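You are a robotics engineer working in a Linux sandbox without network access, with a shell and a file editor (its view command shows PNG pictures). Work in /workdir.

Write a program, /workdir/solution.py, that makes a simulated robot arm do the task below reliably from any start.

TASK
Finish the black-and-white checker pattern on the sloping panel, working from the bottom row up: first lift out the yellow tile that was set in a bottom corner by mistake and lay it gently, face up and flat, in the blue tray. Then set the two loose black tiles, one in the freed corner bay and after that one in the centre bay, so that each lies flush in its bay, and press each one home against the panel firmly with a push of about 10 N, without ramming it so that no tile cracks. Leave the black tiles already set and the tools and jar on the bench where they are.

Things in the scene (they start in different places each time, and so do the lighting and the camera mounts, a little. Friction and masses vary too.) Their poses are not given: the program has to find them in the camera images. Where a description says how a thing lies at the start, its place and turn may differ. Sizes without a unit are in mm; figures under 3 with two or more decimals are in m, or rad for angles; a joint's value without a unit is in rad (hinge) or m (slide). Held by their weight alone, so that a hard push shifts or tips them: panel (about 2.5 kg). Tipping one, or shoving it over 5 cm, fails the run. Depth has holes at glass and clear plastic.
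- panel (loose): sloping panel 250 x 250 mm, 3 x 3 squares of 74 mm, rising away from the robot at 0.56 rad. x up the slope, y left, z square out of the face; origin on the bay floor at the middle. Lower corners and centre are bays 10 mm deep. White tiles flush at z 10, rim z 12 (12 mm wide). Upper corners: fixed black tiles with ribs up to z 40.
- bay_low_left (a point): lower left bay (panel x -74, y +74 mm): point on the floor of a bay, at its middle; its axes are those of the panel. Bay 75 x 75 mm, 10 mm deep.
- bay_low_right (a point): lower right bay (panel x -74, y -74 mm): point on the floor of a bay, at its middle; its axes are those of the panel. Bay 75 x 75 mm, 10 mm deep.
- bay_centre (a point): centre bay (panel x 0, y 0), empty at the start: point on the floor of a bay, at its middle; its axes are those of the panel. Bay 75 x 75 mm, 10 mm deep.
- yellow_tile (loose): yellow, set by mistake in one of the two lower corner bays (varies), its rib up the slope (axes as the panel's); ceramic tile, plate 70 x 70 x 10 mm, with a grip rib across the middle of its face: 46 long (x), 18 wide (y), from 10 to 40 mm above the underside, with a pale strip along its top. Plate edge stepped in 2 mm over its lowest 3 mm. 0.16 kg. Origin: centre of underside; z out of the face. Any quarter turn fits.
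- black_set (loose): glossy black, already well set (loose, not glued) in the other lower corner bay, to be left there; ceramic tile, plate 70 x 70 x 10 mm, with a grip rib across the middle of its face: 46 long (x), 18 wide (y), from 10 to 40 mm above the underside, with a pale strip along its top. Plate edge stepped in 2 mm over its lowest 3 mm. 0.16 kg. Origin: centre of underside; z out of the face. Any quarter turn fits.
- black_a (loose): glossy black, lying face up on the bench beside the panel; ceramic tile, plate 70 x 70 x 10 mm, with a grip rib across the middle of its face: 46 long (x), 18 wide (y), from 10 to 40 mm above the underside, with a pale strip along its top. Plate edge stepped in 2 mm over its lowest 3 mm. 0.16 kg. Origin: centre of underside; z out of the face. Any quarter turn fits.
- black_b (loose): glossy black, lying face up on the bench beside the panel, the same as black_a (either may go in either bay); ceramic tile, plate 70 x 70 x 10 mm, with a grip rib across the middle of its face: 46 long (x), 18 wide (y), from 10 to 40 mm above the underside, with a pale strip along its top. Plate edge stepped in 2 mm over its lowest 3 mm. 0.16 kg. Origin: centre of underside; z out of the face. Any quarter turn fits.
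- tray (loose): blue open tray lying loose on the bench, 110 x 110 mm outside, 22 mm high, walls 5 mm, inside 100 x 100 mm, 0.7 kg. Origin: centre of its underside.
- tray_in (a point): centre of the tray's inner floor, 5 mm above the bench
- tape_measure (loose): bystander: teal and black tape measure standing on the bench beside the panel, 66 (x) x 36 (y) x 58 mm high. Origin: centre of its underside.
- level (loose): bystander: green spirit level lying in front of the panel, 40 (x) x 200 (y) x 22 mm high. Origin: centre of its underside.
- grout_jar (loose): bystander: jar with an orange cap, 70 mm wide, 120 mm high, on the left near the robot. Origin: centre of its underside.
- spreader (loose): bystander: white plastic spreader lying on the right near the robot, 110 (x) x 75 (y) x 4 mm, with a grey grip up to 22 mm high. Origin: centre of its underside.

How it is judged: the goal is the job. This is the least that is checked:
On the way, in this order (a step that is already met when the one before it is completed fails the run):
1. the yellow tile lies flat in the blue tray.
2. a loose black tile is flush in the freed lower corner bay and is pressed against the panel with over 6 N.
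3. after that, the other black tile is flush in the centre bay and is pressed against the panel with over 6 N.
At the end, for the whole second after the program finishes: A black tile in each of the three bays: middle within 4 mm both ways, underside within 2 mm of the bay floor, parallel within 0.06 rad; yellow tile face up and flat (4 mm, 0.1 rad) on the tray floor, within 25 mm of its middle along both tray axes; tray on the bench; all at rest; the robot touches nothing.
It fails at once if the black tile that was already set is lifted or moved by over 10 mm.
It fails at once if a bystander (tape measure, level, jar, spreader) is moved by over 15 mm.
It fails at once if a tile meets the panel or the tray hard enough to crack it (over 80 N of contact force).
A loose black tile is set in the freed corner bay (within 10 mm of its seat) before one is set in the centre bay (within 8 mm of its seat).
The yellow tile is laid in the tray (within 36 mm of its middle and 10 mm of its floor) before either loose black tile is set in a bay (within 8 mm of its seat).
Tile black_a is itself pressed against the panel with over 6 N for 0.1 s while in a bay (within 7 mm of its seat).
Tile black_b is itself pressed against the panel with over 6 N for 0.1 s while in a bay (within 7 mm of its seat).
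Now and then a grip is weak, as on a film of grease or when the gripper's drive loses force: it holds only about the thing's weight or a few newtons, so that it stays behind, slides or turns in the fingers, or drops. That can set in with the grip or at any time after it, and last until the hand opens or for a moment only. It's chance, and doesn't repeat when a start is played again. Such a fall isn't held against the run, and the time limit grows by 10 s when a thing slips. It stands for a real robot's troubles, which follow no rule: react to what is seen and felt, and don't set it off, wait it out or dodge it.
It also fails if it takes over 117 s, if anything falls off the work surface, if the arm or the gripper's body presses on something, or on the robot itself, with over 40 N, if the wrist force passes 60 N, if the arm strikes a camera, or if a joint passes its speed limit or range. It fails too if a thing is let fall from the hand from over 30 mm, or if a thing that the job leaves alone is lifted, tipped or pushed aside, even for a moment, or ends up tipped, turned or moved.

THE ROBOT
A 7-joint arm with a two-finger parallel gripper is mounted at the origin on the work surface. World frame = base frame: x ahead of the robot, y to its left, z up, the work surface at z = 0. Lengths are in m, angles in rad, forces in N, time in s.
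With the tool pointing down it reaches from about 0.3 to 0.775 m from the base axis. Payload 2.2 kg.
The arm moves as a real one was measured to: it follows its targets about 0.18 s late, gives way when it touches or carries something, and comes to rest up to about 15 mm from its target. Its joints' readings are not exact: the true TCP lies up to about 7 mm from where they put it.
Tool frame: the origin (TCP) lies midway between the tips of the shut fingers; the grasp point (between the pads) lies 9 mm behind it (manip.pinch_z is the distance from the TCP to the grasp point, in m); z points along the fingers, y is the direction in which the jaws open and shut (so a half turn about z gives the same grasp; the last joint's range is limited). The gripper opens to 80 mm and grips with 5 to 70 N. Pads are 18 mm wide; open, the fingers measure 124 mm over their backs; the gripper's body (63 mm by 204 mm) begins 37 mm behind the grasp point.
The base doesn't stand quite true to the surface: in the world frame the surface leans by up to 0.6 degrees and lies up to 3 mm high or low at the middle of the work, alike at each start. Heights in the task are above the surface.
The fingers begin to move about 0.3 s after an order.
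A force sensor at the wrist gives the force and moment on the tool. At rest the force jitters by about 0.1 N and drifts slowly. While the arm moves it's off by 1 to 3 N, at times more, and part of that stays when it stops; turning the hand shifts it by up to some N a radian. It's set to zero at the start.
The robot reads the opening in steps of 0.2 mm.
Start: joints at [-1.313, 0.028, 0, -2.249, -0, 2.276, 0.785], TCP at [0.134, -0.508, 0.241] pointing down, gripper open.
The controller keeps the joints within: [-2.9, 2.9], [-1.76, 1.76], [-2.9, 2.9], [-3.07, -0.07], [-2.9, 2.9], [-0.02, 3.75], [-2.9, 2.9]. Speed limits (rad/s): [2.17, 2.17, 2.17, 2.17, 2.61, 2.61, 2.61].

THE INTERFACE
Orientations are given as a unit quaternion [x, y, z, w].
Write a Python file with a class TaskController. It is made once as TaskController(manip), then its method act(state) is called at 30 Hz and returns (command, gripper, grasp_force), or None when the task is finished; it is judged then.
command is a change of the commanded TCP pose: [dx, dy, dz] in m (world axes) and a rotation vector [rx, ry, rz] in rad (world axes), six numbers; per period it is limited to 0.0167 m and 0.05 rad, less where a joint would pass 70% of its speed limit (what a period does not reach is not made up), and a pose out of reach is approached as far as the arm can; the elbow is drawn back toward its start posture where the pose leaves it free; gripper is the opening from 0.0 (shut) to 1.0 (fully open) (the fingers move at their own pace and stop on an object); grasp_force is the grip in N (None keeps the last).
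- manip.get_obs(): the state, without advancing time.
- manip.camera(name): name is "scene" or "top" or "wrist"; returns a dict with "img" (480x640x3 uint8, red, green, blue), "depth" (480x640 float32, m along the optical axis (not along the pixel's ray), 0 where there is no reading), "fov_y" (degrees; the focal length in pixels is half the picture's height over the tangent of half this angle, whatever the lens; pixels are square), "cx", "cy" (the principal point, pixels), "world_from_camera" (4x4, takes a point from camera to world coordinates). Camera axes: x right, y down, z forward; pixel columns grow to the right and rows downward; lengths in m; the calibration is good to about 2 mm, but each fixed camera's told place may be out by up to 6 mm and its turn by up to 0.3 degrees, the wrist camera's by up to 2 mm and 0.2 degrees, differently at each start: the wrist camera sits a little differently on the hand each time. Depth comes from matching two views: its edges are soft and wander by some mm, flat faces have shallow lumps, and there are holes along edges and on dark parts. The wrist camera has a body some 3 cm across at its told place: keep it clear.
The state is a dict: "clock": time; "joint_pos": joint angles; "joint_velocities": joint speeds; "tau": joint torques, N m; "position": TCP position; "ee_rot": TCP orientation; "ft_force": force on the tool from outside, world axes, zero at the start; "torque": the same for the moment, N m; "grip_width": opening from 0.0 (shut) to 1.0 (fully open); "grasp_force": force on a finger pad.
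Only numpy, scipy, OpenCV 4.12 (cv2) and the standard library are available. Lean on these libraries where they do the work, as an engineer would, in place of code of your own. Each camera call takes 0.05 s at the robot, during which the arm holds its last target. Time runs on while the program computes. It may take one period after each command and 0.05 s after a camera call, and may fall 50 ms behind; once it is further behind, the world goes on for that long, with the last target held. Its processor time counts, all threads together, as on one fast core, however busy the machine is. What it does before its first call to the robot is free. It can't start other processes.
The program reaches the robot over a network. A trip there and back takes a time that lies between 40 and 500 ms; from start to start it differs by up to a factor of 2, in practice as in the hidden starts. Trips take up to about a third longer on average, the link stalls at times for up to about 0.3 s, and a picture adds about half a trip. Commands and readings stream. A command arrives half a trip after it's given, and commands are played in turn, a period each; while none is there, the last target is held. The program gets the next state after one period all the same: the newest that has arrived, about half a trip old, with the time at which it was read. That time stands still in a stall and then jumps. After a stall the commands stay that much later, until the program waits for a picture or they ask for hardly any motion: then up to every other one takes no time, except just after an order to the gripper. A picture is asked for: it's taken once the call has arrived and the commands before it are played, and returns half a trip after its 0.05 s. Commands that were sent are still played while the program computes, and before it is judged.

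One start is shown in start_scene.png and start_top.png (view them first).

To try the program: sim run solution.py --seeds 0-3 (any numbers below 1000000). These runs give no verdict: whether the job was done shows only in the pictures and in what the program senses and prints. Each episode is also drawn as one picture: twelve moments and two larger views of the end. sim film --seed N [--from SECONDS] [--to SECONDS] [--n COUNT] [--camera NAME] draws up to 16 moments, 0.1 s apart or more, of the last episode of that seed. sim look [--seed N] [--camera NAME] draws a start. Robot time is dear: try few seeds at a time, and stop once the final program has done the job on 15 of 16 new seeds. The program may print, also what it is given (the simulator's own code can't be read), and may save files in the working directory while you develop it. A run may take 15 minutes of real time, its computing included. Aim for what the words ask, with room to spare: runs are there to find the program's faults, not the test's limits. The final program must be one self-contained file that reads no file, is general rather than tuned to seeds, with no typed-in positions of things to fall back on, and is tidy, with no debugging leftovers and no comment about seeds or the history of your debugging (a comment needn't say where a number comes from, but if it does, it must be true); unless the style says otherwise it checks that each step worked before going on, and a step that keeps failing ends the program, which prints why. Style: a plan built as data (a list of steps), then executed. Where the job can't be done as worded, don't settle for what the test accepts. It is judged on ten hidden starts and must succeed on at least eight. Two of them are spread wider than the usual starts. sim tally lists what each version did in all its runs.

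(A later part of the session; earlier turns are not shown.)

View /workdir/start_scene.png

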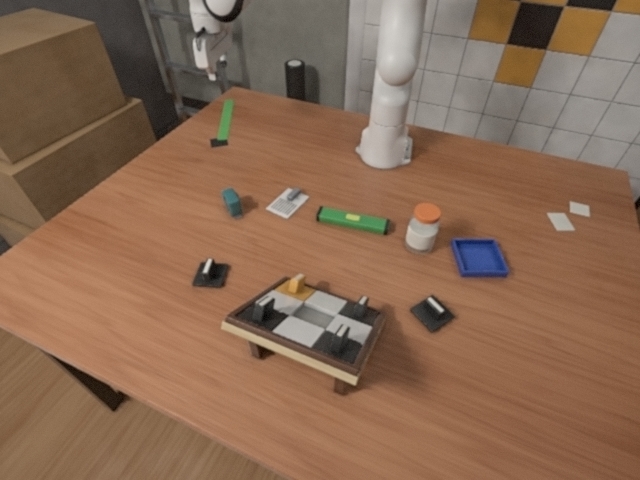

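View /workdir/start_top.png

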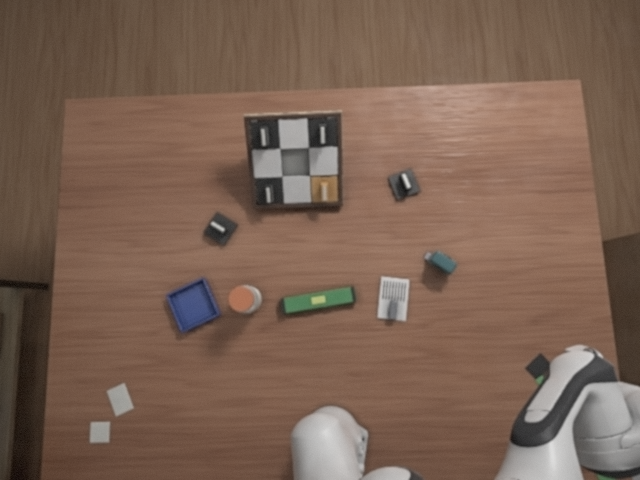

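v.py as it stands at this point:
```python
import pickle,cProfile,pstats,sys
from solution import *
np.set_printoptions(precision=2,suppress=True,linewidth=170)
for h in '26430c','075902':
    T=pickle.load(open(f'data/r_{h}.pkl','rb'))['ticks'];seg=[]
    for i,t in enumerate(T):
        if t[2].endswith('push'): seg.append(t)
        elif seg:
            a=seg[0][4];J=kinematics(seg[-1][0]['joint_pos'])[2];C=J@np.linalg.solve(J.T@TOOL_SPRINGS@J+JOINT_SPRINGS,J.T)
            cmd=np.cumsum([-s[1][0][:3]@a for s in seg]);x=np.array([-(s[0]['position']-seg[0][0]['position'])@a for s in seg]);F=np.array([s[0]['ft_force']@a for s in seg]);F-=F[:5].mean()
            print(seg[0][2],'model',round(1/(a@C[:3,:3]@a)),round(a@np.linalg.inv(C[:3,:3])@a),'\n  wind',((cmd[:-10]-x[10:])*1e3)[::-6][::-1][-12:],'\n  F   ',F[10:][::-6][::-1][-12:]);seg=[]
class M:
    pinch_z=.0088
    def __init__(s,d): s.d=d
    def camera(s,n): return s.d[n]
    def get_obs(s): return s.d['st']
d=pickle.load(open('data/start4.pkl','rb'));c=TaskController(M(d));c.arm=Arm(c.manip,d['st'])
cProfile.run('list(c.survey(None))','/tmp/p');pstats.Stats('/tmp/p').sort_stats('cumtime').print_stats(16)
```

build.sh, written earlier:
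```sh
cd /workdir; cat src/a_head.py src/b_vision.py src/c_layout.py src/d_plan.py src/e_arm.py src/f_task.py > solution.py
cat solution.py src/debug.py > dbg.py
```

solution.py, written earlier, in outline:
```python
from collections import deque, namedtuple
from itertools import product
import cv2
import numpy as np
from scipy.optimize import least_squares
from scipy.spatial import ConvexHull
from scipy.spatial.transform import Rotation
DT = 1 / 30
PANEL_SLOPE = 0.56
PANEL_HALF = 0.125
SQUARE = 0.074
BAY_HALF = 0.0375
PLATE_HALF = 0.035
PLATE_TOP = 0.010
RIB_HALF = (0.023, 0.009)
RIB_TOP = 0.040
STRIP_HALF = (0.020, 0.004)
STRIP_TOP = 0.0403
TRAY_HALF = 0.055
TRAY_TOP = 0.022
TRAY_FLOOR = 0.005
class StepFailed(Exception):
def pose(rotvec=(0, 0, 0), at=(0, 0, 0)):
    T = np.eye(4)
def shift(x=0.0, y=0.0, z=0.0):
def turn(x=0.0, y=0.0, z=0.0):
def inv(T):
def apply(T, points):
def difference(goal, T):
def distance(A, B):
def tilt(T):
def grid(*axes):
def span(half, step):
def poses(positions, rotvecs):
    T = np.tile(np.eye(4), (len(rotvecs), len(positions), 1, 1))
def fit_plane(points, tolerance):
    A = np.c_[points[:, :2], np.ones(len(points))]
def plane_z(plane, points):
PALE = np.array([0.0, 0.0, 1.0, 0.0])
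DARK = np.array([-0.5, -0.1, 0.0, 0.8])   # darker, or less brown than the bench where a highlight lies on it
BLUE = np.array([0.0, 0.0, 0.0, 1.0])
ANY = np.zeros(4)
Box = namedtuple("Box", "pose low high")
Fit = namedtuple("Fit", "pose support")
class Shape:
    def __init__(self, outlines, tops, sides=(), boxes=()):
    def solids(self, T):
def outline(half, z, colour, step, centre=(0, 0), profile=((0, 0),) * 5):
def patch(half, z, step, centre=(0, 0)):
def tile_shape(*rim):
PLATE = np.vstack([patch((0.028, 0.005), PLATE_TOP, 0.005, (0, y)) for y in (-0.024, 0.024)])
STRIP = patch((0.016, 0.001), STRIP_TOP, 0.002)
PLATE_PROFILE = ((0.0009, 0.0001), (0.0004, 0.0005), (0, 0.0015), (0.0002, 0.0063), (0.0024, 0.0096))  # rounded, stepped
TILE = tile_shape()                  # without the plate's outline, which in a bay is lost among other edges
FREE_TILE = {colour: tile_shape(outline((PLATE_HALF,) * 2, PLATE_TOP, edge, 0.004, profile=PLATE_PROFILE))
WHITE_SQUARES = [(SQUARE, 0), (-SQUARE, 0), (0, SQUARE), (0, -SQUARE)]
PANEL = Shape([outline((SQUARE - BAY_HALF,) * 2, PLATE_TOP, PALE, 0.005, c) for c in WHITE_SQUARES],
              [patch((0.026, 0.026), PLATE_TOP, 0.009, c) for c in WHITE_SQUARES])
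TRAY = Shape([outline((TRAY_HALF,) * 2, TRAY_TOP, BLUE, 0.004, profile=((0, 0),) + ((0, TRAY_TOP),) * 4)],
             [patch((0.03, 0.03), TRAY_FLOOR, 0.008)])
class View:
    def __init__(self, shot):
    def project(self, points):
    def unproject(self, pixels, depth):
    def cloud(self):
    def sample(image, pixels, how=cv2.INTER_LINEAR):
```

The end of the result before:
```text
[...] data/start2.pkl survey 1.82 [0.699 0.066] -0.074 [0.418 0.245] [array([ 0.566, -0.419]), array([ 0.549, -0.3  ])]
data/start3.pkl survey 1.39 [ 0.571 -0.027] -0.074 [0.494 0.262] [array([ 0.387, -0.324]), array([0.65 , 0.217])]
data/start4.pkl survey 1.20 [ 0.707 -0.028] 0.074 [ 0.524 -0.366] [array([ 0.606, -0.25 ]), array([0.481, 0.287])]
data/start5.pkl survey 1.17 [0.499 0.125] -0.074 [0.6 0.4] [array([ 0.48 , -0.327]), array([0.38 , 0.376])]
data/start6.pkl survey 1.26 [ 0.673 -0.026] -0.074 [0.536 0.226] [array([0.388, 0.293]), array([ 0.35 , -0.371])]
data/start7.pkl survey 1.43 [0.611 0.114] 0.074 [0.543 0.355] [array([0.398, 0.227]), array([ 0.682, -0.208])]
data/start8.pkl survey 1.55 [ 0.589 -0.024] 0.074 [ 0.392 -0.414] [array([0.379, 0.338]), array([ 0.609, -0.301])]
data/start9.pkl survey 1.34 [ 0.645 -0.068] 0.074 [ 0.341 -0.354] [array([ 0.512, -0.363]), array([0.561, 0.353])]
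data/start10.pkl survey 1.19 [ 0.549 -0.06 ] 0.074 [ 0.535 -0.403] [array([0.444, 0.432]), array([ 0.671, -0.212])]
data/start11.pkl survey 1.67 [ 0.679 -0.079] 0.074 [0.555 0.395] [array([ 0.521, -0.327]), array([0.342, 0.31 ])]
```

```bash
cd /workdir; cat > v.py <<'E'
import pickle,glob
import solution as S
from solution import *
np.set_printoptions(precision=2,suppress=True,linewidth=170)
ims=[];W=[]
for f in sorted(glob.glob('data/r_*.pkl')):
    L=pickle.load(open(f,'rb'))
    for e in L['ev']:
        if 'black' in e[2] and e[4]>.5 and e[1]>2 and 'measure' not in L['ticks'][L['pics'][e[1]][2]-1][2] and L['pics'][e[1]][0]=='wrist': W.append((f,e[1],View(L['pics'][e[1]][1]),e[3],[Box(*b) for b in e[5]]))
tops=[]
for i in range(12):
    d=pickle.load(open(f'data/start{i}.pkl','rb'));s=Scan(View(d['top']));P=s.panel();tops.append((s,P))
for w in ([-.8,-.2,0,0],[-.8,-.2,0,.3],[-.5,-.1,0,.8],[-.3,0,0,1],[-1,0,1,0],[-1.5,0,1.1,0],[-1.3,0,.7,0]):
    sh=S.FREE_TILE['black'];sh.colour[sh.colour[:,0]<0]=w
    a=[v.locate(sh,T,.005,.1,sol,.1).support for f,i,v,T,sol in W]
    b=[sorted([x.support for x in s.tiles('black',P,[P@shift(x,y) for x in(-.074,.074) for y in (-.074,.074)])]+[0,0,0])[::-1][:3] for s,P in tops];b=np.array(b)
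    print(w,'wrist',np.sort(a)[:6],np.mean(a).round(2),'top 2nd',b[:,1],'3rd',b[:,2].max())
for h,i in (('23d8da',3),('303cef',10),('075902',5),('0b8aa0',6),('23d8da',15),('b455b4',6)):
    ims.append(pickle.load(open(f'data/r_{h}.pkl','rb'))['pics'][i][1]['img'][...,::-1])
cv2.imwrite('m.png',np.vstack([np.hstack(ims[:3]),np.hstack(ims[3:])]))
E
OMP_NUM_THREADS=1 python v.py
```

View /workdir/m.png

```text
[-0.8, -0.2, 0, 0] wrist [0.19 0.22 0.78 0.8  0.81 0.81] 0.87 top 2nd [0.86 0.93 0.96 0.76 0.99 0.84 0.87 0.86 0.98 0.88 0.84 0.94] 3rd 0.0
[-0.8, -0.2, 0, 0.3] wrist [0.59 0.62 0.8  0.8  0.81 0.83] 0.9 top 2nd [0.87 0.94 0.97 0.82 1.   0.88 0.87 0.9  0.98 0.88 0.85 0.96] 3rd 0.0
[-0.5, -0.1, 0, 0.8] wrist [0.6  0.73 0.78 0.78 0.79 0.8 ] 0.89 top 2nd [0.89 0.72 0.65 0.94 0.92 0.96 0.89 0.96 0.84 0.85 0.86 0.72] 3rd 0.0
[-0.3, 0, 0, 1] wrist [0.57 0.58 0.67 0.68 0.72 0.72] 0.82 top 2nd [0.71 0.63 0.65 0.8  0.71 0.7  0.69 0.85 0.75 0.7  0.75 0.66] 3rd 0.0
[-1, 0, 1, 0] wrist [0.69 0.69 0.7  0.75 0.75 0.78] 0.86 top 2nd [0.99 0.98 0.98 0.95 1.   1.   0.94 0.99 0.96 0.96 0.91 0.97] 3rd 0.0
[-1.5, 0, 1.1, 0] wrist [0.74 0.77 0.78 0.8  0.8  0.8 ] 0.91 top 2nd [0.88 0.96 0.97 0.88 1.   0.88 0.89 0.89 0.98 0.93 0.9  0.97] 3rd 0.0
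[-1.3, 0, 0.7, 0] wrist [0.62 0.68 0.79 0.8  0.81 0.83] 0.91 top 2nd [0.88 0.95 0.96 0.81 1.   0.89 0.87 0.87 0.98 0.9  0.87 0.97] 3rd 0.0
```

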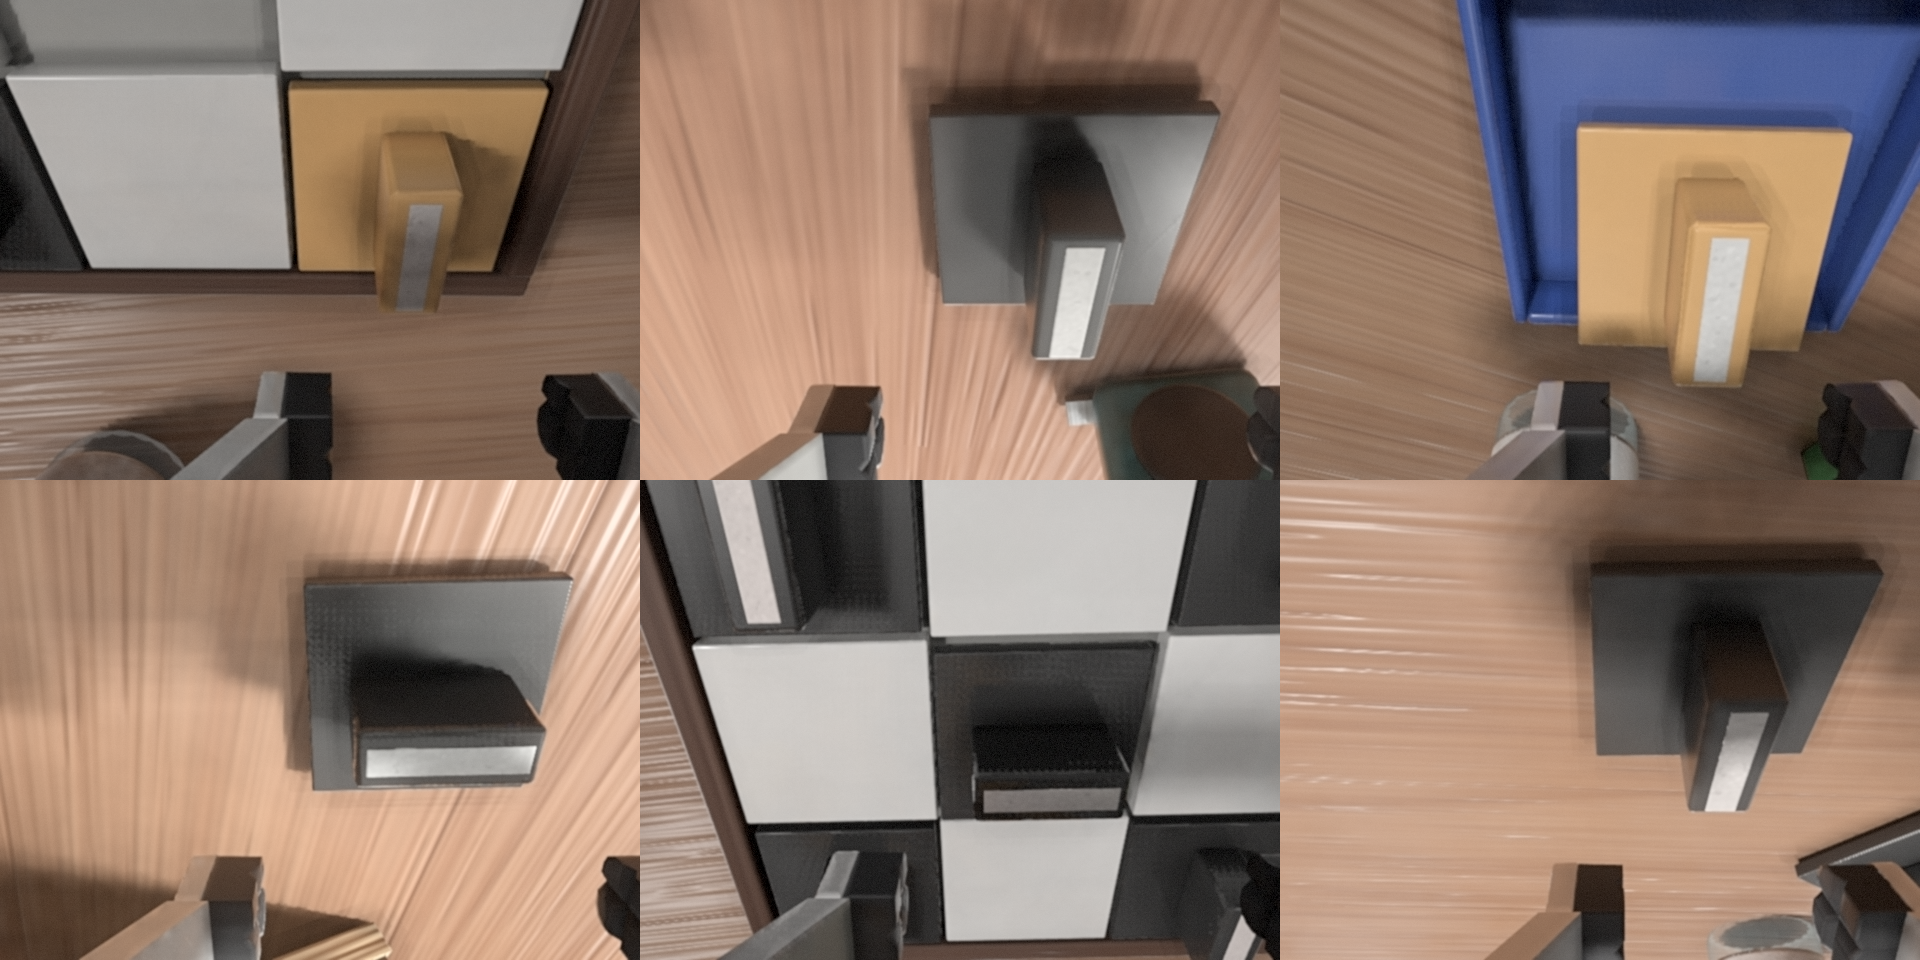

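```bash
cd /workdir; cat src/a_head.py src/b_vision.py src/c_layout.py
```

```bash
cd /workdir; cat src/d_plan.py src/e_arm.py
```

```bash
cd /workdir; cat src/f_task.py; cat build.sh src/debug.py
```

```bash
cd /workdir; cat pert.py rev.py off.py; sim tally; ls . data
```

```text
"""Finish the checker pattern: yellow tile to the tray, black tiles into two bays.

The fixed cameras give a rough layout and a height map for keeping clear of things.
Every grasp and every placing is then measured with the wrist camera, by fitting the
known shapes to edges and depth. A held tile and its bay are measured in one picture,
so that the errors of the camera mount and of the joint readings cancel.

Poses are 4x4 matrices; lengths are in m. The steps of PLAN are generators that yield
one command a period.
"""
from collections import deque, namedtuple
from itertools import product

import cv2
import numpy as np
from scipy.optimize import least_squares
from scipy.spatial import ConvexHull
from scipy.spatial.transform import Rotation

DT = 1 / 30

PANEL_SLOPE = 0.56
PANEL_HALF = 0.125
SQUARE = 0.074
BAY_HALF = 0.0375
PLATE_HALF = 0.035
PLATE_TOP = 0.010
RIB_HALF = (0.023, 0.009)
RIB_TOP = 0.040
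STRIP_HALF = (0.020, 0.004)
STRIP_TOP = 0.0403
TRAY_HALF = 0.055
TRAY_TOP = 0.022
TRAY_FLOOR = 0.005


class StepFailed(Exception):
    """A step did not do what it should; the text says why."""


# ---------------------------------------------------------------- poses

def pose(rotvec=(0, 0, 0), at=(0, 0, 0)):
    T = np.eye(4)
    T[:3, :3] = cv2.Rodrigues(np.array(rotvec, float))[0]
    T[:3, 3] = at
    return T


def shift(x=0.0, y=0.0, z=0.0):
    return pose(at=(x, y, z))


def turn(x=0.0, y=0.0, z=0.0):
    return pose((x, y, z))


def inv(T):
    return np.linalg.inv(T)


def apply(T, points):
    return points @ np.swapaxes(T[..., :3, :3], -1, -2) + T[..., None, :3, 3]


def difference(goal, T):
    """The motion from T to goal, as [translation, rotation vector] in world axes."""
    return np.r_[goal[:3, 3] - T[:3, 3], Rotation.from_matrix(goal[:3, :3] @ T[:3, :3].T).as_rotvec()]


def distance(A, B):
    return np.linalg.norm(A[:3, 3] - B[:3, 3])


def tilt(T):
    return np.arccos(np.clip(T[2, 2], -1, 1))


def grid(*axes):
    return np.stack(np.meshgrid(*axes, indexing="ij"), -1).reshape(-1, len(axes))


def span(half, step):
    return np.linspace(-half, half, 2 * max(1, round(half / step)) + 1)


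def poses(positions, rotvecs):
    """Every rotation at every position, as an array of poses."""
    T = np.tile(np.eye(4), (len(rotvecs), len(positions), 1, 1))
    T[..., :3, :3] = Rotation.from_rotvec(rotvecs).as_matrix()[:, None]
    T[..., :3, 3] = positions
    return T.reshape(-1, 4, 4)


def fit_plane(points, tolerance):
    """Coefficients (a, b, c) of z = a x + b y + c, little swayed by points off the plane."""
    A = np.c_[points[:, :2], np.ones(len(points))]
    weight = np.ones(len(points))
    for _ in range(8):
        plane = np.linalg.lstsq(A * weight[:, None], points[:, 2] * weight, rcond=None)[0]
        weight = 1 / (1 + ((A @ plane - points[:, 2]) / tolerance) ** 2)
    return plane


def plane_z(plane, points):
    return points[..., :2] @ plane[:2] + plane[2]


# ---------------------------------------------------------------- shapes

# How an edge shows, going inward, as weights on a picture's channels (red, green, blue, blueness).
PALE = np.array([0.0, 0.0, 1.0, 0.0])
DARK = np.array([-0.5, -0.1, 0.0, 0.8])   # darker, or less brown than the bench where a highlight lies on it
BLUE = np.array([0.0, 0.0, 0.0, 1.0])
ANY = np.zeros(4)

Box = namedtuple("Box", "pose low high")
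Fit = namedtuple("Fit", "pose support")


class Shape:
    """What a camera sees of a thing: points of its outlines and of its faces, and its solid boxes."""

    def __init__(self, outlines, tops, sides=(), boxes=()):
        self.edge, self.inward, self.colour = (np.concatenate(part) for part in zip(*outlines))
        faces = [(points, (0, 0, 1)) for points in tops] + list(sides)
        self.face = np.concatenate([points for points, _ in faces])
        self.normal = np.concatenate([np.tile(normal, (len(points), 1)) for points, normal in faces])
        self.boxes = boxes

    def solids(self, T):
        return [Box(T, np.array(low), np.array(high)) for low, high in self.boxes]


def outline(half, z, colour, step, centre=(0, 0), profile=((0, 0),) * 5):
    """Points round a rectangle, each as five points (inset, drop) of the edge's profile."""
    points, inward = [], []
    for axis, side in product((0, 1), (-1, 1)):
        length, into = half[1 - axis], -side * np.eye(3)[axis]
        for along in span(max(length - 0.003, 0.7 * length), min(step, length / 4)):
            p = np.array([along, along, z])
            p[axis] = side * half[axis]
            points.append([p + inset * into + (*centre, -drop) for inset, drop in profile])
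            inward.append(into)
    return np.array(points), np.array(inward), np.tile(colour, (len(points), 1))


def patch(half, z, step, centre=(0, 0)):
    return grid(span(half[0], step) + centre[0], span(half[1], step) + centre[1], [z])


def tile_shape(*rim):
    heights = np.linspace(0.018, 0.034, 6)
    sides = [(grid([s * RIB_HALF[0]], span(0.004, 0.002), heights), (s, 0, 0)) for s in (-1, 1)]
    sides += [(grid(span(0.016, 0.008), [s * RIB_HALF[1]], heights), (0, s, 0)) for s in (-1, 1)]
    boxes = [((-PLATE_HALF, -PLATE_HALF, 0.003), (PLATE_HALF, PLATE_HALF, PLATE_TOP)),
             ((-RIB_HALF[0], -RIB_HALF[1], 0.003), (*RIB_HALF, RIB_TOP))]
    return Shape([outline(STRIP_HALF, STRIP_TOP, PALE, 0.002), *rim], [PLATE, STRIP], sides, boxes)


PLATE = np.vstack([patch((0.028, 0.005), PLATE_TOP, 0.005, (0, y)) for y in (-0.024, 0.024)])
STRIP = patch((0.016, 0.001), STRIP_TOP, 0.002)
PLATE_PROFILE = ((0.0009, 0.0001), (0.0004, 0.0005), (0, 0.0015), (0.0002, 0.0063), (0.0024, 0.0096))  # rounded, stepped
TILE = tile_shape()                  # without the plate's outline, which in a bay is lost among other edges
FREE_TILE = {colour: tile_shape(outline((PLATE_HALF,) * 2, PLATE_TOP, edge, 0.004, profile=PLATE_PROFILE))
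             for colour, edge in (("black", DARK), ("yellow", ANY))}
WHITE_SQUARES = [(SQUARE, 0), (-SQUARE, 0), (0, SQUARE), (0, -SQUARE)]
PANEL = Shape([outline((SQUARE - BAY_HALF,) * 2, PLATE_TOP, PALE, 0.005, c) for c in WHITE_SQUARES],
              [patch((0.026, 0.026), PLATE_TOP, 0.009, c) for c in WHITE_SQUARES])
TRAY = Shape([outline((TRAY_HALF,) * 2, TRAY_TOP, BLUE, 0.004, profile=((0, 0),) + ((0, TRAY_TOP),) * 4)],
             [patch((0.03, 0.03), TRAY_FLOOR, 0.008)])


# ---------------------------------------------------------------- vision

class View:
    """One picture, and the fitting of shapes to it."""

    def __init__(self, shot):
        self.rgb = shot["img"].astype(np.float32)
        red, green, blue = cv2.split(self.rgb)
        blueness = np.clip(400 * (blue - red) / (blue + red + 10), -60, 60)
        self.channels = cv2.merge([red, green, blue, blueness])
        self.depth = cv2.medianBlur(shot["depth"], 5)
        self.pose = np.array(shot["world_from_camera"])
        self.eye = self.pose[:3, 3]
        self.focal = self.depth.shape[0] / 2 / np.tan(np.radians(shot["fov_y"]) / 2)
        self.centre = np.array([shot["cx"], shot["cy"]])

    def project(self, points):
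        """Pixels and depths of world points."""
        p = (points - self.eye) @ self.pose[:3, :3]
        return p[..., :2] / p[..., 2:] * self.focal + self.centre, p[..., 2]

    def unproject(self, pixels, depth):
        to_ray = self.pose[:3, :3] @ np.c_[np.eye(3, 2), np.r_[-self.centre, self.focal]] / self.focal
        rays = cv2.transform(pixels.reshape(-1, 1, 2), to_ray).reshape(*depth.shape, 3)
        return rays * depth[..., None] + self.eye.astype(rays.dtype)

    def cloud(self):
        """World points of all pixels, and which of them are sound (no hole, no depth jump)."""
        pixels = np.dstack(np.indices(self.depth.shape, np.float32)[::-1])
        kernel = np.ones((3, 3), np.uint8)
        jump = cv2.morphologyEx(self.depth, cv2.MORPH_GRADIENT, kernel)
        return self.unproject(pixels, self.depth), (self.depth > 0) & (jump < 0.03)

    @staticmethod
    def sample(image, pixels, how=cv2.INTER_LINEAR):
        return cv2.remap(image, pixels.astype(np.float32), None, how, borderMode=cv2.BORDER_REPLICATE)

    def colours(self, points):
        return self.sample(self.rgb, self.project(points)[0][None])[0]

    def visible(self, points, solids=()):
        """Which points lie in the picture with nothing in front of them."""
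        pixels, depth = self.project(points)
        seen = np.all((pixels > 4) & (pixels < np.array(self.depth.shape[::-1]) - 5), axis=1) & (depth > 0)
        measured = self.sample(self.depth, pixels[None], cv2.INTER_NEAREST)[0]
        seen &= (measured == 0) | (measured > depth - 0.045)
        for box in solids:
            local = apply(inv(box.pose), np.vstack([self.eye, points]))
            rays = local[1:] - local[0] + 1e-12
            a, b = (box.low - local[0]) / rays, (box.high - local[0]) / rays
            enter, leave = np.minimum(a, b).max(1), np.maximum(a, b).min(1)
            seen &= ~((enter < leave) & (enter < 1 - 0.003 / depth))
        return seen

    def edges(self, shape, T, solids):
        """The shape's visible edge points (its own frame), inward directions and colour weights."""
        rays = shape.edge - apply(inv(T), self.eye[None])
        outermost = np.argmax(np.sum(rays * shape.inward[:, None], -1) / rays[..., 2], axis=1)
        points = shape.edge[np.arange(len(rays)), outermost]
        seen = self.visible(apply(T, points), [*solids, *shape.solids(T)])
        return points[seen], shape.inward[seen], shape.colour[seen]

    def normals(self, T, points, inward):
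        """Unit vectors in the picture, square to the edges and pointing inward."""
        here = self.project(apply(T, points))[0]
        along = self.project(apply(T, points + 0.001 * np.cross(inward, (0, 0, 1))))[0] - here
        across = self.project(apply(T, points + 0.001 * inward))[0] - here
        normal = np.stack([-along[..., 1], along[..., 0]], -1)
        normal *= np.sign(np.sum(normal * across, -1, keepdims=True))
        return normal / np.linalg.norm(normal, axis=-1, keepdims=True)

    @staticmethod
    def contrast(change, colour):
        """Strength of an edge across which the colour changes by `change`, going inward."""
        return np.where(colour.any(-1), np.sum(change * colour, -1), np.linalg.norm(change[..., :3], axis=-1) / 1.7)

    def search(self, shape, T, offsets, reach, solids=()):
        """The pose T @ offset whose edges match best, each to within about `reach`."""
        points, inward, colour = (a[::2] for a in self.edges(shape, T, solids))
        if len(points) < 8:
            return T
        blur = 0.5 * reach * self.focal / self.project(T[:3, 3])[1]
        image = cv2.GaussianBlur(self.channels, (0, 0), max(blur, 0.5))
        trials = T @ offsets
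        inside, outside = (self.sample(image, self.project(apply(trials, points + r * inward))[0])
                           for r in (reach, -reach))
        return trials[np.argmax(np.tanh(self.contrast(inside - outside, colour) / 50).sum(1))]

    def find_edges(self, T, points, inward, colour, radius):
        """Each edge point's match within `radius` pixels: (pixels, normals, whether found)."""
        pixels = self.project(apply(T, points))[0]
        normal = self.normals(T, points, inward)
        steps = np.arange(-2 * round(radius) - 3, 2 * round(radius) + 4) / 2
        profile = self.sample(self.channels, pixels[:, None] + steps[:, None] * normal[:, None])
        strength = self.contrast(profile[:, 4:] - profile[:, :-4], colour[:, None])
        before, middle, after = strength[:, :-2], strength[:, 1:-1], strength[:, 2:]
        steps = steps[3:-3]
        merit = middle * ((middle >= before) & (middle > after)) * np.exp(-0.5 * (steps / radius) ** 2)
        best = np.arange(len(points)), merit.argmax(1)
        bend = np.minimum(before[best] - 2 * middle[best] + after[best], -1e-6)
        offset = steps[best[1]] + np.clip(0.25 * (before[best] - after[best]) / bend, -0.25, 0.25)
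        return pixels + offset[:, None] * normal, normal, merit[best] > 6

    def faces(self, shape, T, solids):
        """The shape's visible face points and their normals. Side faces only show truly from close by."""
        toward = apply(inv(T), self.eye[None]) - shape.face
        reach = np.linalg.norm(toward, axis=1)
        seen = (np.sum(toward * shape.normal, 1) > 0.35 * reach) & ((shape.normal[:, 2] == 1) | (reach < 0.3))
        seen &= self.visible(apply(T, shape.face), [*solids, *shape.solids(T)])
        return shape.face[seen], shape.normal[seen]

    def depth_match(self, points, trials, tolerance):
        """For each trial pose, about how many of the points then lie on the measured surface."""
        scores = []
        for batch in np.array_split(trials, 1 + len(trials) // 4000):
            pixels, depth = self.project(apply(batch, points))
            miss = self.sample(self.depth, pixels, cv2.INTER_NEAREST) - depth
            scores.append(np.sum(1 / (1 + (miss / tolerance) ** 2), axis=1))
        return np.concatenate(scores)

    def surface(self, shape, T, solids):
        """World points measured where the shape's faces should be, with those face points and normals."""
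        face, facing = self.faces(shape, T, solids)
        if not len(face):
            return face, face, facing
        pixels = self.project(apply(T, face))[0]
        depth = self.sample(self.depth, pixels[None], cv2.INTER_NEAREST)[0].astype(float)
        return self.unproject(pixels, depth)[depth > 0], face[depth > 0], facing[depth > 0]

    def level(self, shape, T, solids=()):
        """T moved along the line of sight until the shape's upper faces have the measured depth."""
        measured, face, facing = self.surface(shape, T, solids)
        rise = (apply(inv(T), measured) - face)[facing[:, 2] == 1, 2]
        if len(rise) < 6:
            return T
        sight = self.eye - T[:3, 3]
        return shift(*sight * np.median(rise) / (sight @ T[:3, 2])) @ T

    def refine(self, shape, T, slack, solids=(), reach=0.003):
        """Fit the pose to edges and depth; `slack` says how far each of its six values may be off.

        The fit's support is the share of edge points that agree, times that of the depth points.
        """
        start, x = T, np.zeros(6)
        pixel = self.project(T[:3, 3])[1] / self.focal
        for share in (1.0, 0.6, 0.3, 0.2):
            points, inward, colour = self.edges(shape, T, solids)
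            if len(points) < 15:
                return Fit(T, 0.0)
            radius = max(share * reach / pixel, 2.0)
            match, normal, found = self.find_edges(T, points, inward, colour, radius)
            measured, face, facing = self.surface(shape, T, solids)
            edge_noise = max(0.7, 0.0002 / pixel, 0.25 * radius)
            depth_noise = max(1.5 * pixel, 0.7 * share * reach)

            def misfit(x):
                T = start @ pose(x[3:], x[:3])
                edge = np.sum((self.project(apply(T, points))[0] - match) * normal, 1)[found]
                depth = np.sum((apply(inv(T), measured) - face) * facing, 1)
                return np.r_[x / slack, edge / edge_noise, depth / depth_noise]

            result = least_squares(misfit, x, loss="cauchy", x_scale=[0.001] * 3 + [0.02] * 3, max_nfev=8)
            x = result.x
            T = start @ pose(x[3:], x[:3])
        edge, depth = np.split(np.abs(result.fun[6:]), [found.sum()])
        return Fit(T, np.sum(edge < 2) / len(points) * (np.mean(depth < 2.5) if len(depth) else 1.0))

    def locate(self, shape, T, within, yaw, solids=(), lean=0.05):
        """Fit a shape that lies within `within` and `yaw` of T, on nearly the same plane."""
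        while True:
            step = max(0.002, within / 7)
            offsets = poses(grid(span(within, step), span(within, step), [0]), grid([0], [0], span(yaw, 0.1)))
            T = self.level(shape, self.search(shape, T, offsets, step, solids), solids)
            if within <= 0.008:
                return self.refine(shape, T, np.array([0.01, 0.01, 0.01, lean, lean, 0.1]), solids)
            within, yaw = 0.008, min(yaw, 0.1)


def locate_tile(view, colour, T, panel, within, yaw, solids=()):
    """Fit a tile that lies on something, be it in one of the panel's bays."""
    def shape(T):
        sunk = np.all(np.abs((inv(panel) @ T)[:3, 3]) < (PANEL_HALF, PANEL_HALF, 0.006))
        return TILE if sunk else FREE_TILE[colour]

    fit = view.locate(shape(T), T, within, yaw, solids, lean=0.1)
    if shape(fit.pose) is not shape(T):
        fit = view.locate(shape(fit.pose), fit.pose, 0.006, 0.1, solids, lean=0.1)
    return fit


# ---------------------------------------------------------------- layout of the bench

WORK_LOW, WORK_HIGH = np.array([0.15, -0.72]), np.array([0.95, 0.72])
TALLEST = 0.21                       # anything higher is the robot itself
BASE_RADIUS = 0.2                    # ... as is anything this near its axis
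FINGER_RANGE = 0.125                 # ... or this near a camera


def is_coloured(rgb, colour):
    """Whether the pixels could be of a "yellow" or a "black" tile, or else are "grey" at any brightness."""
    red, green, blue = np.moveaxis(rgb, -1, 0)
    if colour == "yellow":
        return (red > 1.3 * blue) & (green > blue + 0.42 * (red - blue))
    return (np.ptp(rgb, axis=-1) < 0.2 * red + 6) & ((red < 190) | (colour == "grey"))


def on_panel(panel, points, margin=0.0):
    """Which points lie over the panel's face, seen from above."""
    face = panel @ shift(z=PLATE_TOP)
    local = (points[..., :2] - face[:2, 3]) @ np.linalg.inv(face[:2, :2]).T
    return np.maximum(np.abs(local[..., 0]), np.abs(local[..., 1])) < PANEL_HALF + margin


def blobs(mask, least):
    """Pixel indices of the mask's connected parts of at least `least` pixels, largest first."""
    count, labels, stats, _ = cv2.connectedComponentsWithStats(mask.astype(np.uint8))
    for label in 1 + np.argsort(-stats[1:count, cv2.CC_STAT_AREA]):
        x, y, w, h, area = stats[label]
        if area < least:
            return
        rows, columns = np.nonzero(labels[y:y + h, x:x + w] == label)
        yield rows + y, columns + x


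class Scan:
    """A wide view, searched for things standing on the bench."""

    def __init__(self, view, bench=None):
        self.view = view
        self.points, sound = view.cloud()
        x, y = self.points[..., 0], self.points[..., 1]
        sound &= (x > WORK_LOW[0]) & (x < WORK_HIGH[0]) & (y > WORK_LOW[1]) & (y < WORK_HIGH[1])
        sound &= (x * x + y * y > BASE_RADIUS ** 2) & (view.depth > FINGER_RANGE)
        if bench is None:
            bench = fit_plane(self.points[sound & (np.abs(self.points[..., 2]) < 0.025)][::20], 0.003)
        self.bench = bench
        self.height = self.points[..., 2] - plane_z(bench, self.points)
        self.sound = sound & (self.height > -0.02) & (self.height < TALLEST)

    def panel(self):
        """The panel is the largest thing that stands well above the bench."""
        for blob in blobs(self.sound & (self.height > 0.035), 500):
            points = self.points[blob]
            plane = fit_plane(points, 0.004)
            if abs(np.arctan(np.hypot(*plane[:2])) - PANEL_SLOPE) > 0.15:
                continue
            T = turn(z=np.arctan2(plane[1], plane[0])) @ turn(y=-PANEL_SLOPE)
            local = apply(inv(T), points[np.abs(points[:, 2] - plane_z(plane, points)) < 0.008])
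            middle = np.percentile(local, (3, 97), axis=0).mean(0)
            T = T @ shift(middle[0], middle[1], np.median(local[:, 2]) - PLATE_TOP)
            fit = self.view.locate(PANEL, T, 0.025, 0.1, lean=0.01)
            if fit.support > 0.4:
                return fit.pose
        raise StepFailed("the panel is not in sight")

    def tray(self):
        """The fit of the tray to the largest blue patch, or None."""
        hue, saturation, _ = cv2.split(cv2.cvtColor(self.view.rgb.astype(np.uint8), cv2.COLOR_RGB2HSV))
        blue = (np.abs(hue.astype(int) - 115) < 13) & (saturation > 80)
        for blob in blobs(blue & self.sound & (self.height < 0.035), 150):
            centre, _, angle = cv2.minAreaRect(self.points[blob][:, :2].astype(np.float32))
            T = pose((0, 0, np.radians(angle)), (*centre, plane_z(self.bench, np.array(centre))))
            return self.view.locate(TRAY, T, 0.03, 0.3, lean=0.01)
        return None

    def has_colour(self, T, colour):
        """Whether the plate of a tile at T has this colour, and its strip is pale."""
        parts = [apply(T, part) for part in (PLATE, STRIP)]
        parts = [points[self.view.visible(points, TILE.solids(T))] for points in parts]
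        if min(map(len, parts)) < 15:
            return False
        body, pale = (np.median(self.view.colours(points), 0) for points in parts)
        return bool(is_coloured(body, colour) and pale[2] > body[2] + 12 and np.ptp(pale) < 0.35 * pale.max())

    def tiles(self, colour, panel, known):
        """Fits of the face-up tiles of this colour, other than those at the `known` poses."""
        rise = (self.points - panel[:3, 3]) @ panel[:3, 2]
        over = on_panel(panel, self.points, 0.012) & (rise > -0.03)
        rise = np.where(over, rise, self.height)
        ribs = (rise > 0.024) & self.sound
        ribs[ribs] = is_coloured(self.view.rgb[ribs], colour) | is_coloured(self.view.rgb[ribs], "grey")
        fits = []
        for blob in blobs(ribs, 15):
            top = np.percentile(rise[blob], 90)
            crest = rise[blob] > top - 0.012
            middle = np.median(self.points[blob][crest], 0)
            reach = self.view.project(middle)[1]
            if not 1.5e-4 < len(crest) * (reach / self.view.focal) ** 2 < 0.01 or top > 0.095:
                continue
            if any(np.linalg.norm(middle - (T @ shift(z=RIB_TOP))[:3, 3]) < 0.025 for T in known):
                continue
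            T = panel.copy() if over[blob].mean() > 0.5 else np.eye(4)
            T[:3, 3] = middle - T[:3, 2] * (np.median(rise[blob][crest]) - max(0.0, top - RIB_TOP))
            fit = locate_tile(self.view, colour, T, panel, 0.018, np.pi / 2)
            if fit.support < 0.7 and reach < 0.45:
                leaning = locate_tile(self.view, colour, self.leaning_tile(T), panel, 0.012, 0.2)
                fit = max(fit, leaning, key=lambda fit: fit.support)
            if fit.support > 0.45 and self.has_colour(fit.pose, colour):
                fits.append(fit)
        return fits

    def leaning_tile(self, T):
        """The pose, by depth alone, of a tile that leans on something with its rib's top near that of T."""
        leans = poses(grid(span(0.012, 0.012), span(0.012, 0.012), [-0.008, 0]), grid(span(0.6, 0.15), span(0.6, 0.15), [0]))
        yaws = poses(np.array([[0, 0, -RIB_TOP]]), grid([0], [0], np.arange(0, np.pi, 0.17)))
        trials = (T @ shift(z=RIB_TOP) @ leans[:, None] @ yaws).reshape(-1, 4, 4)
        return trials[np.argmax(self.view.depth_match(np.vstack([PLATE[::3], STRIP[1::3]]), trials, 0.004))]


class HeightMap:
    """The height of whatever stands on the bench, in square cells."""

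    CELL = 0.005

    def __init__(self, heights, origin):
        self.heights, self.origin = heights, origin

    @classmethod
    def from_scans(cls, scans, bench):
        """Later scans only fill the cells that earlier ones did not see."""
        size = np.ceil((WORK_HIGH - WORK_LOW) / cls.CELL).astype(int) + 1
        chart = cls(np.full(size, -1.0, np.float32), WORK_LOW)
        for scan in scans:
            layer = np.full(size, -1.0, np.float32)
            points = scan.points[scan.sound]
            np.maximum.at(layer, chart.cells(points), scan.height[scan.sound] + plane_z(bench, points))
            chart.heights = np.where(chart.heights > -1, chart.heights, layer)
        around = cv2.dilate(chart.heights, np.ones((3, 3), np.uint8))
        chart.heights = np.where(chart.heights > -1, chart.heights, np.maximum(around, 0))
        return chart

    def cells(self, points):
        index = np.rint((points[..., :2] - self.origin) / self.CELL).astype(int)
        return tuple(np.clip(index[..., k], 0, self.heights.shape[k] - 1) for k in (0, 1))

    def at(self, points):
        return self.heights[self.cells(points)]

    def without(self, T, half):
        """A copy in which the square of this half width round T is cut down to T's own plane."""
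        heights = self.heights.copy()
        points = apply(T, patch((half, half), 0.0, self.CELL / 2))
        np.minimum.at(heights, self.cells(points), points[:, 2])
        return HeightMap(heights, self.origin)

    def add_tile(self, T):
        for points in patch((PLATE_HALF,) * 2, PLATE_TOP, self.CELL / 2), patch(RIB_HALF, RIB_TOP, self.CELL / 2):
            points = apply(T, points)
            np.maximum.at(self.heights, self.cells(points), points[:, 2])

    def grown(self, margin):
        """A copy in which everything is wider and higher by `margin`."""
        size = 2 * round(margin / self.CELL) + 1
        disc = cv2.getStructuringElement(cv2.MORPH_ELLIPSE, (size, size))
        return HeightMap(cv2.dilate(self.heights, disc) + margin, self.origin)

    def clearance(self, points, most=0.03):
        """The least distance from the points to anything, up to `most`; below 0 if they are inside."""
        points = points[self.grown(most).at(points) > points[:, 2]]
        if not len(points):
            return most
        around = grid(span(most, self.CELL), span(most, self.CELL))
        above = points[:, 2:] - self.at(points[:, None, :2] + around)
        gaps = np.hypot(np.maximum(above, 0), np.linalg.norm(around, axis=1))
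        return min(most, gaps.min(), (points[:, 2] - self.at(points)).min())
```

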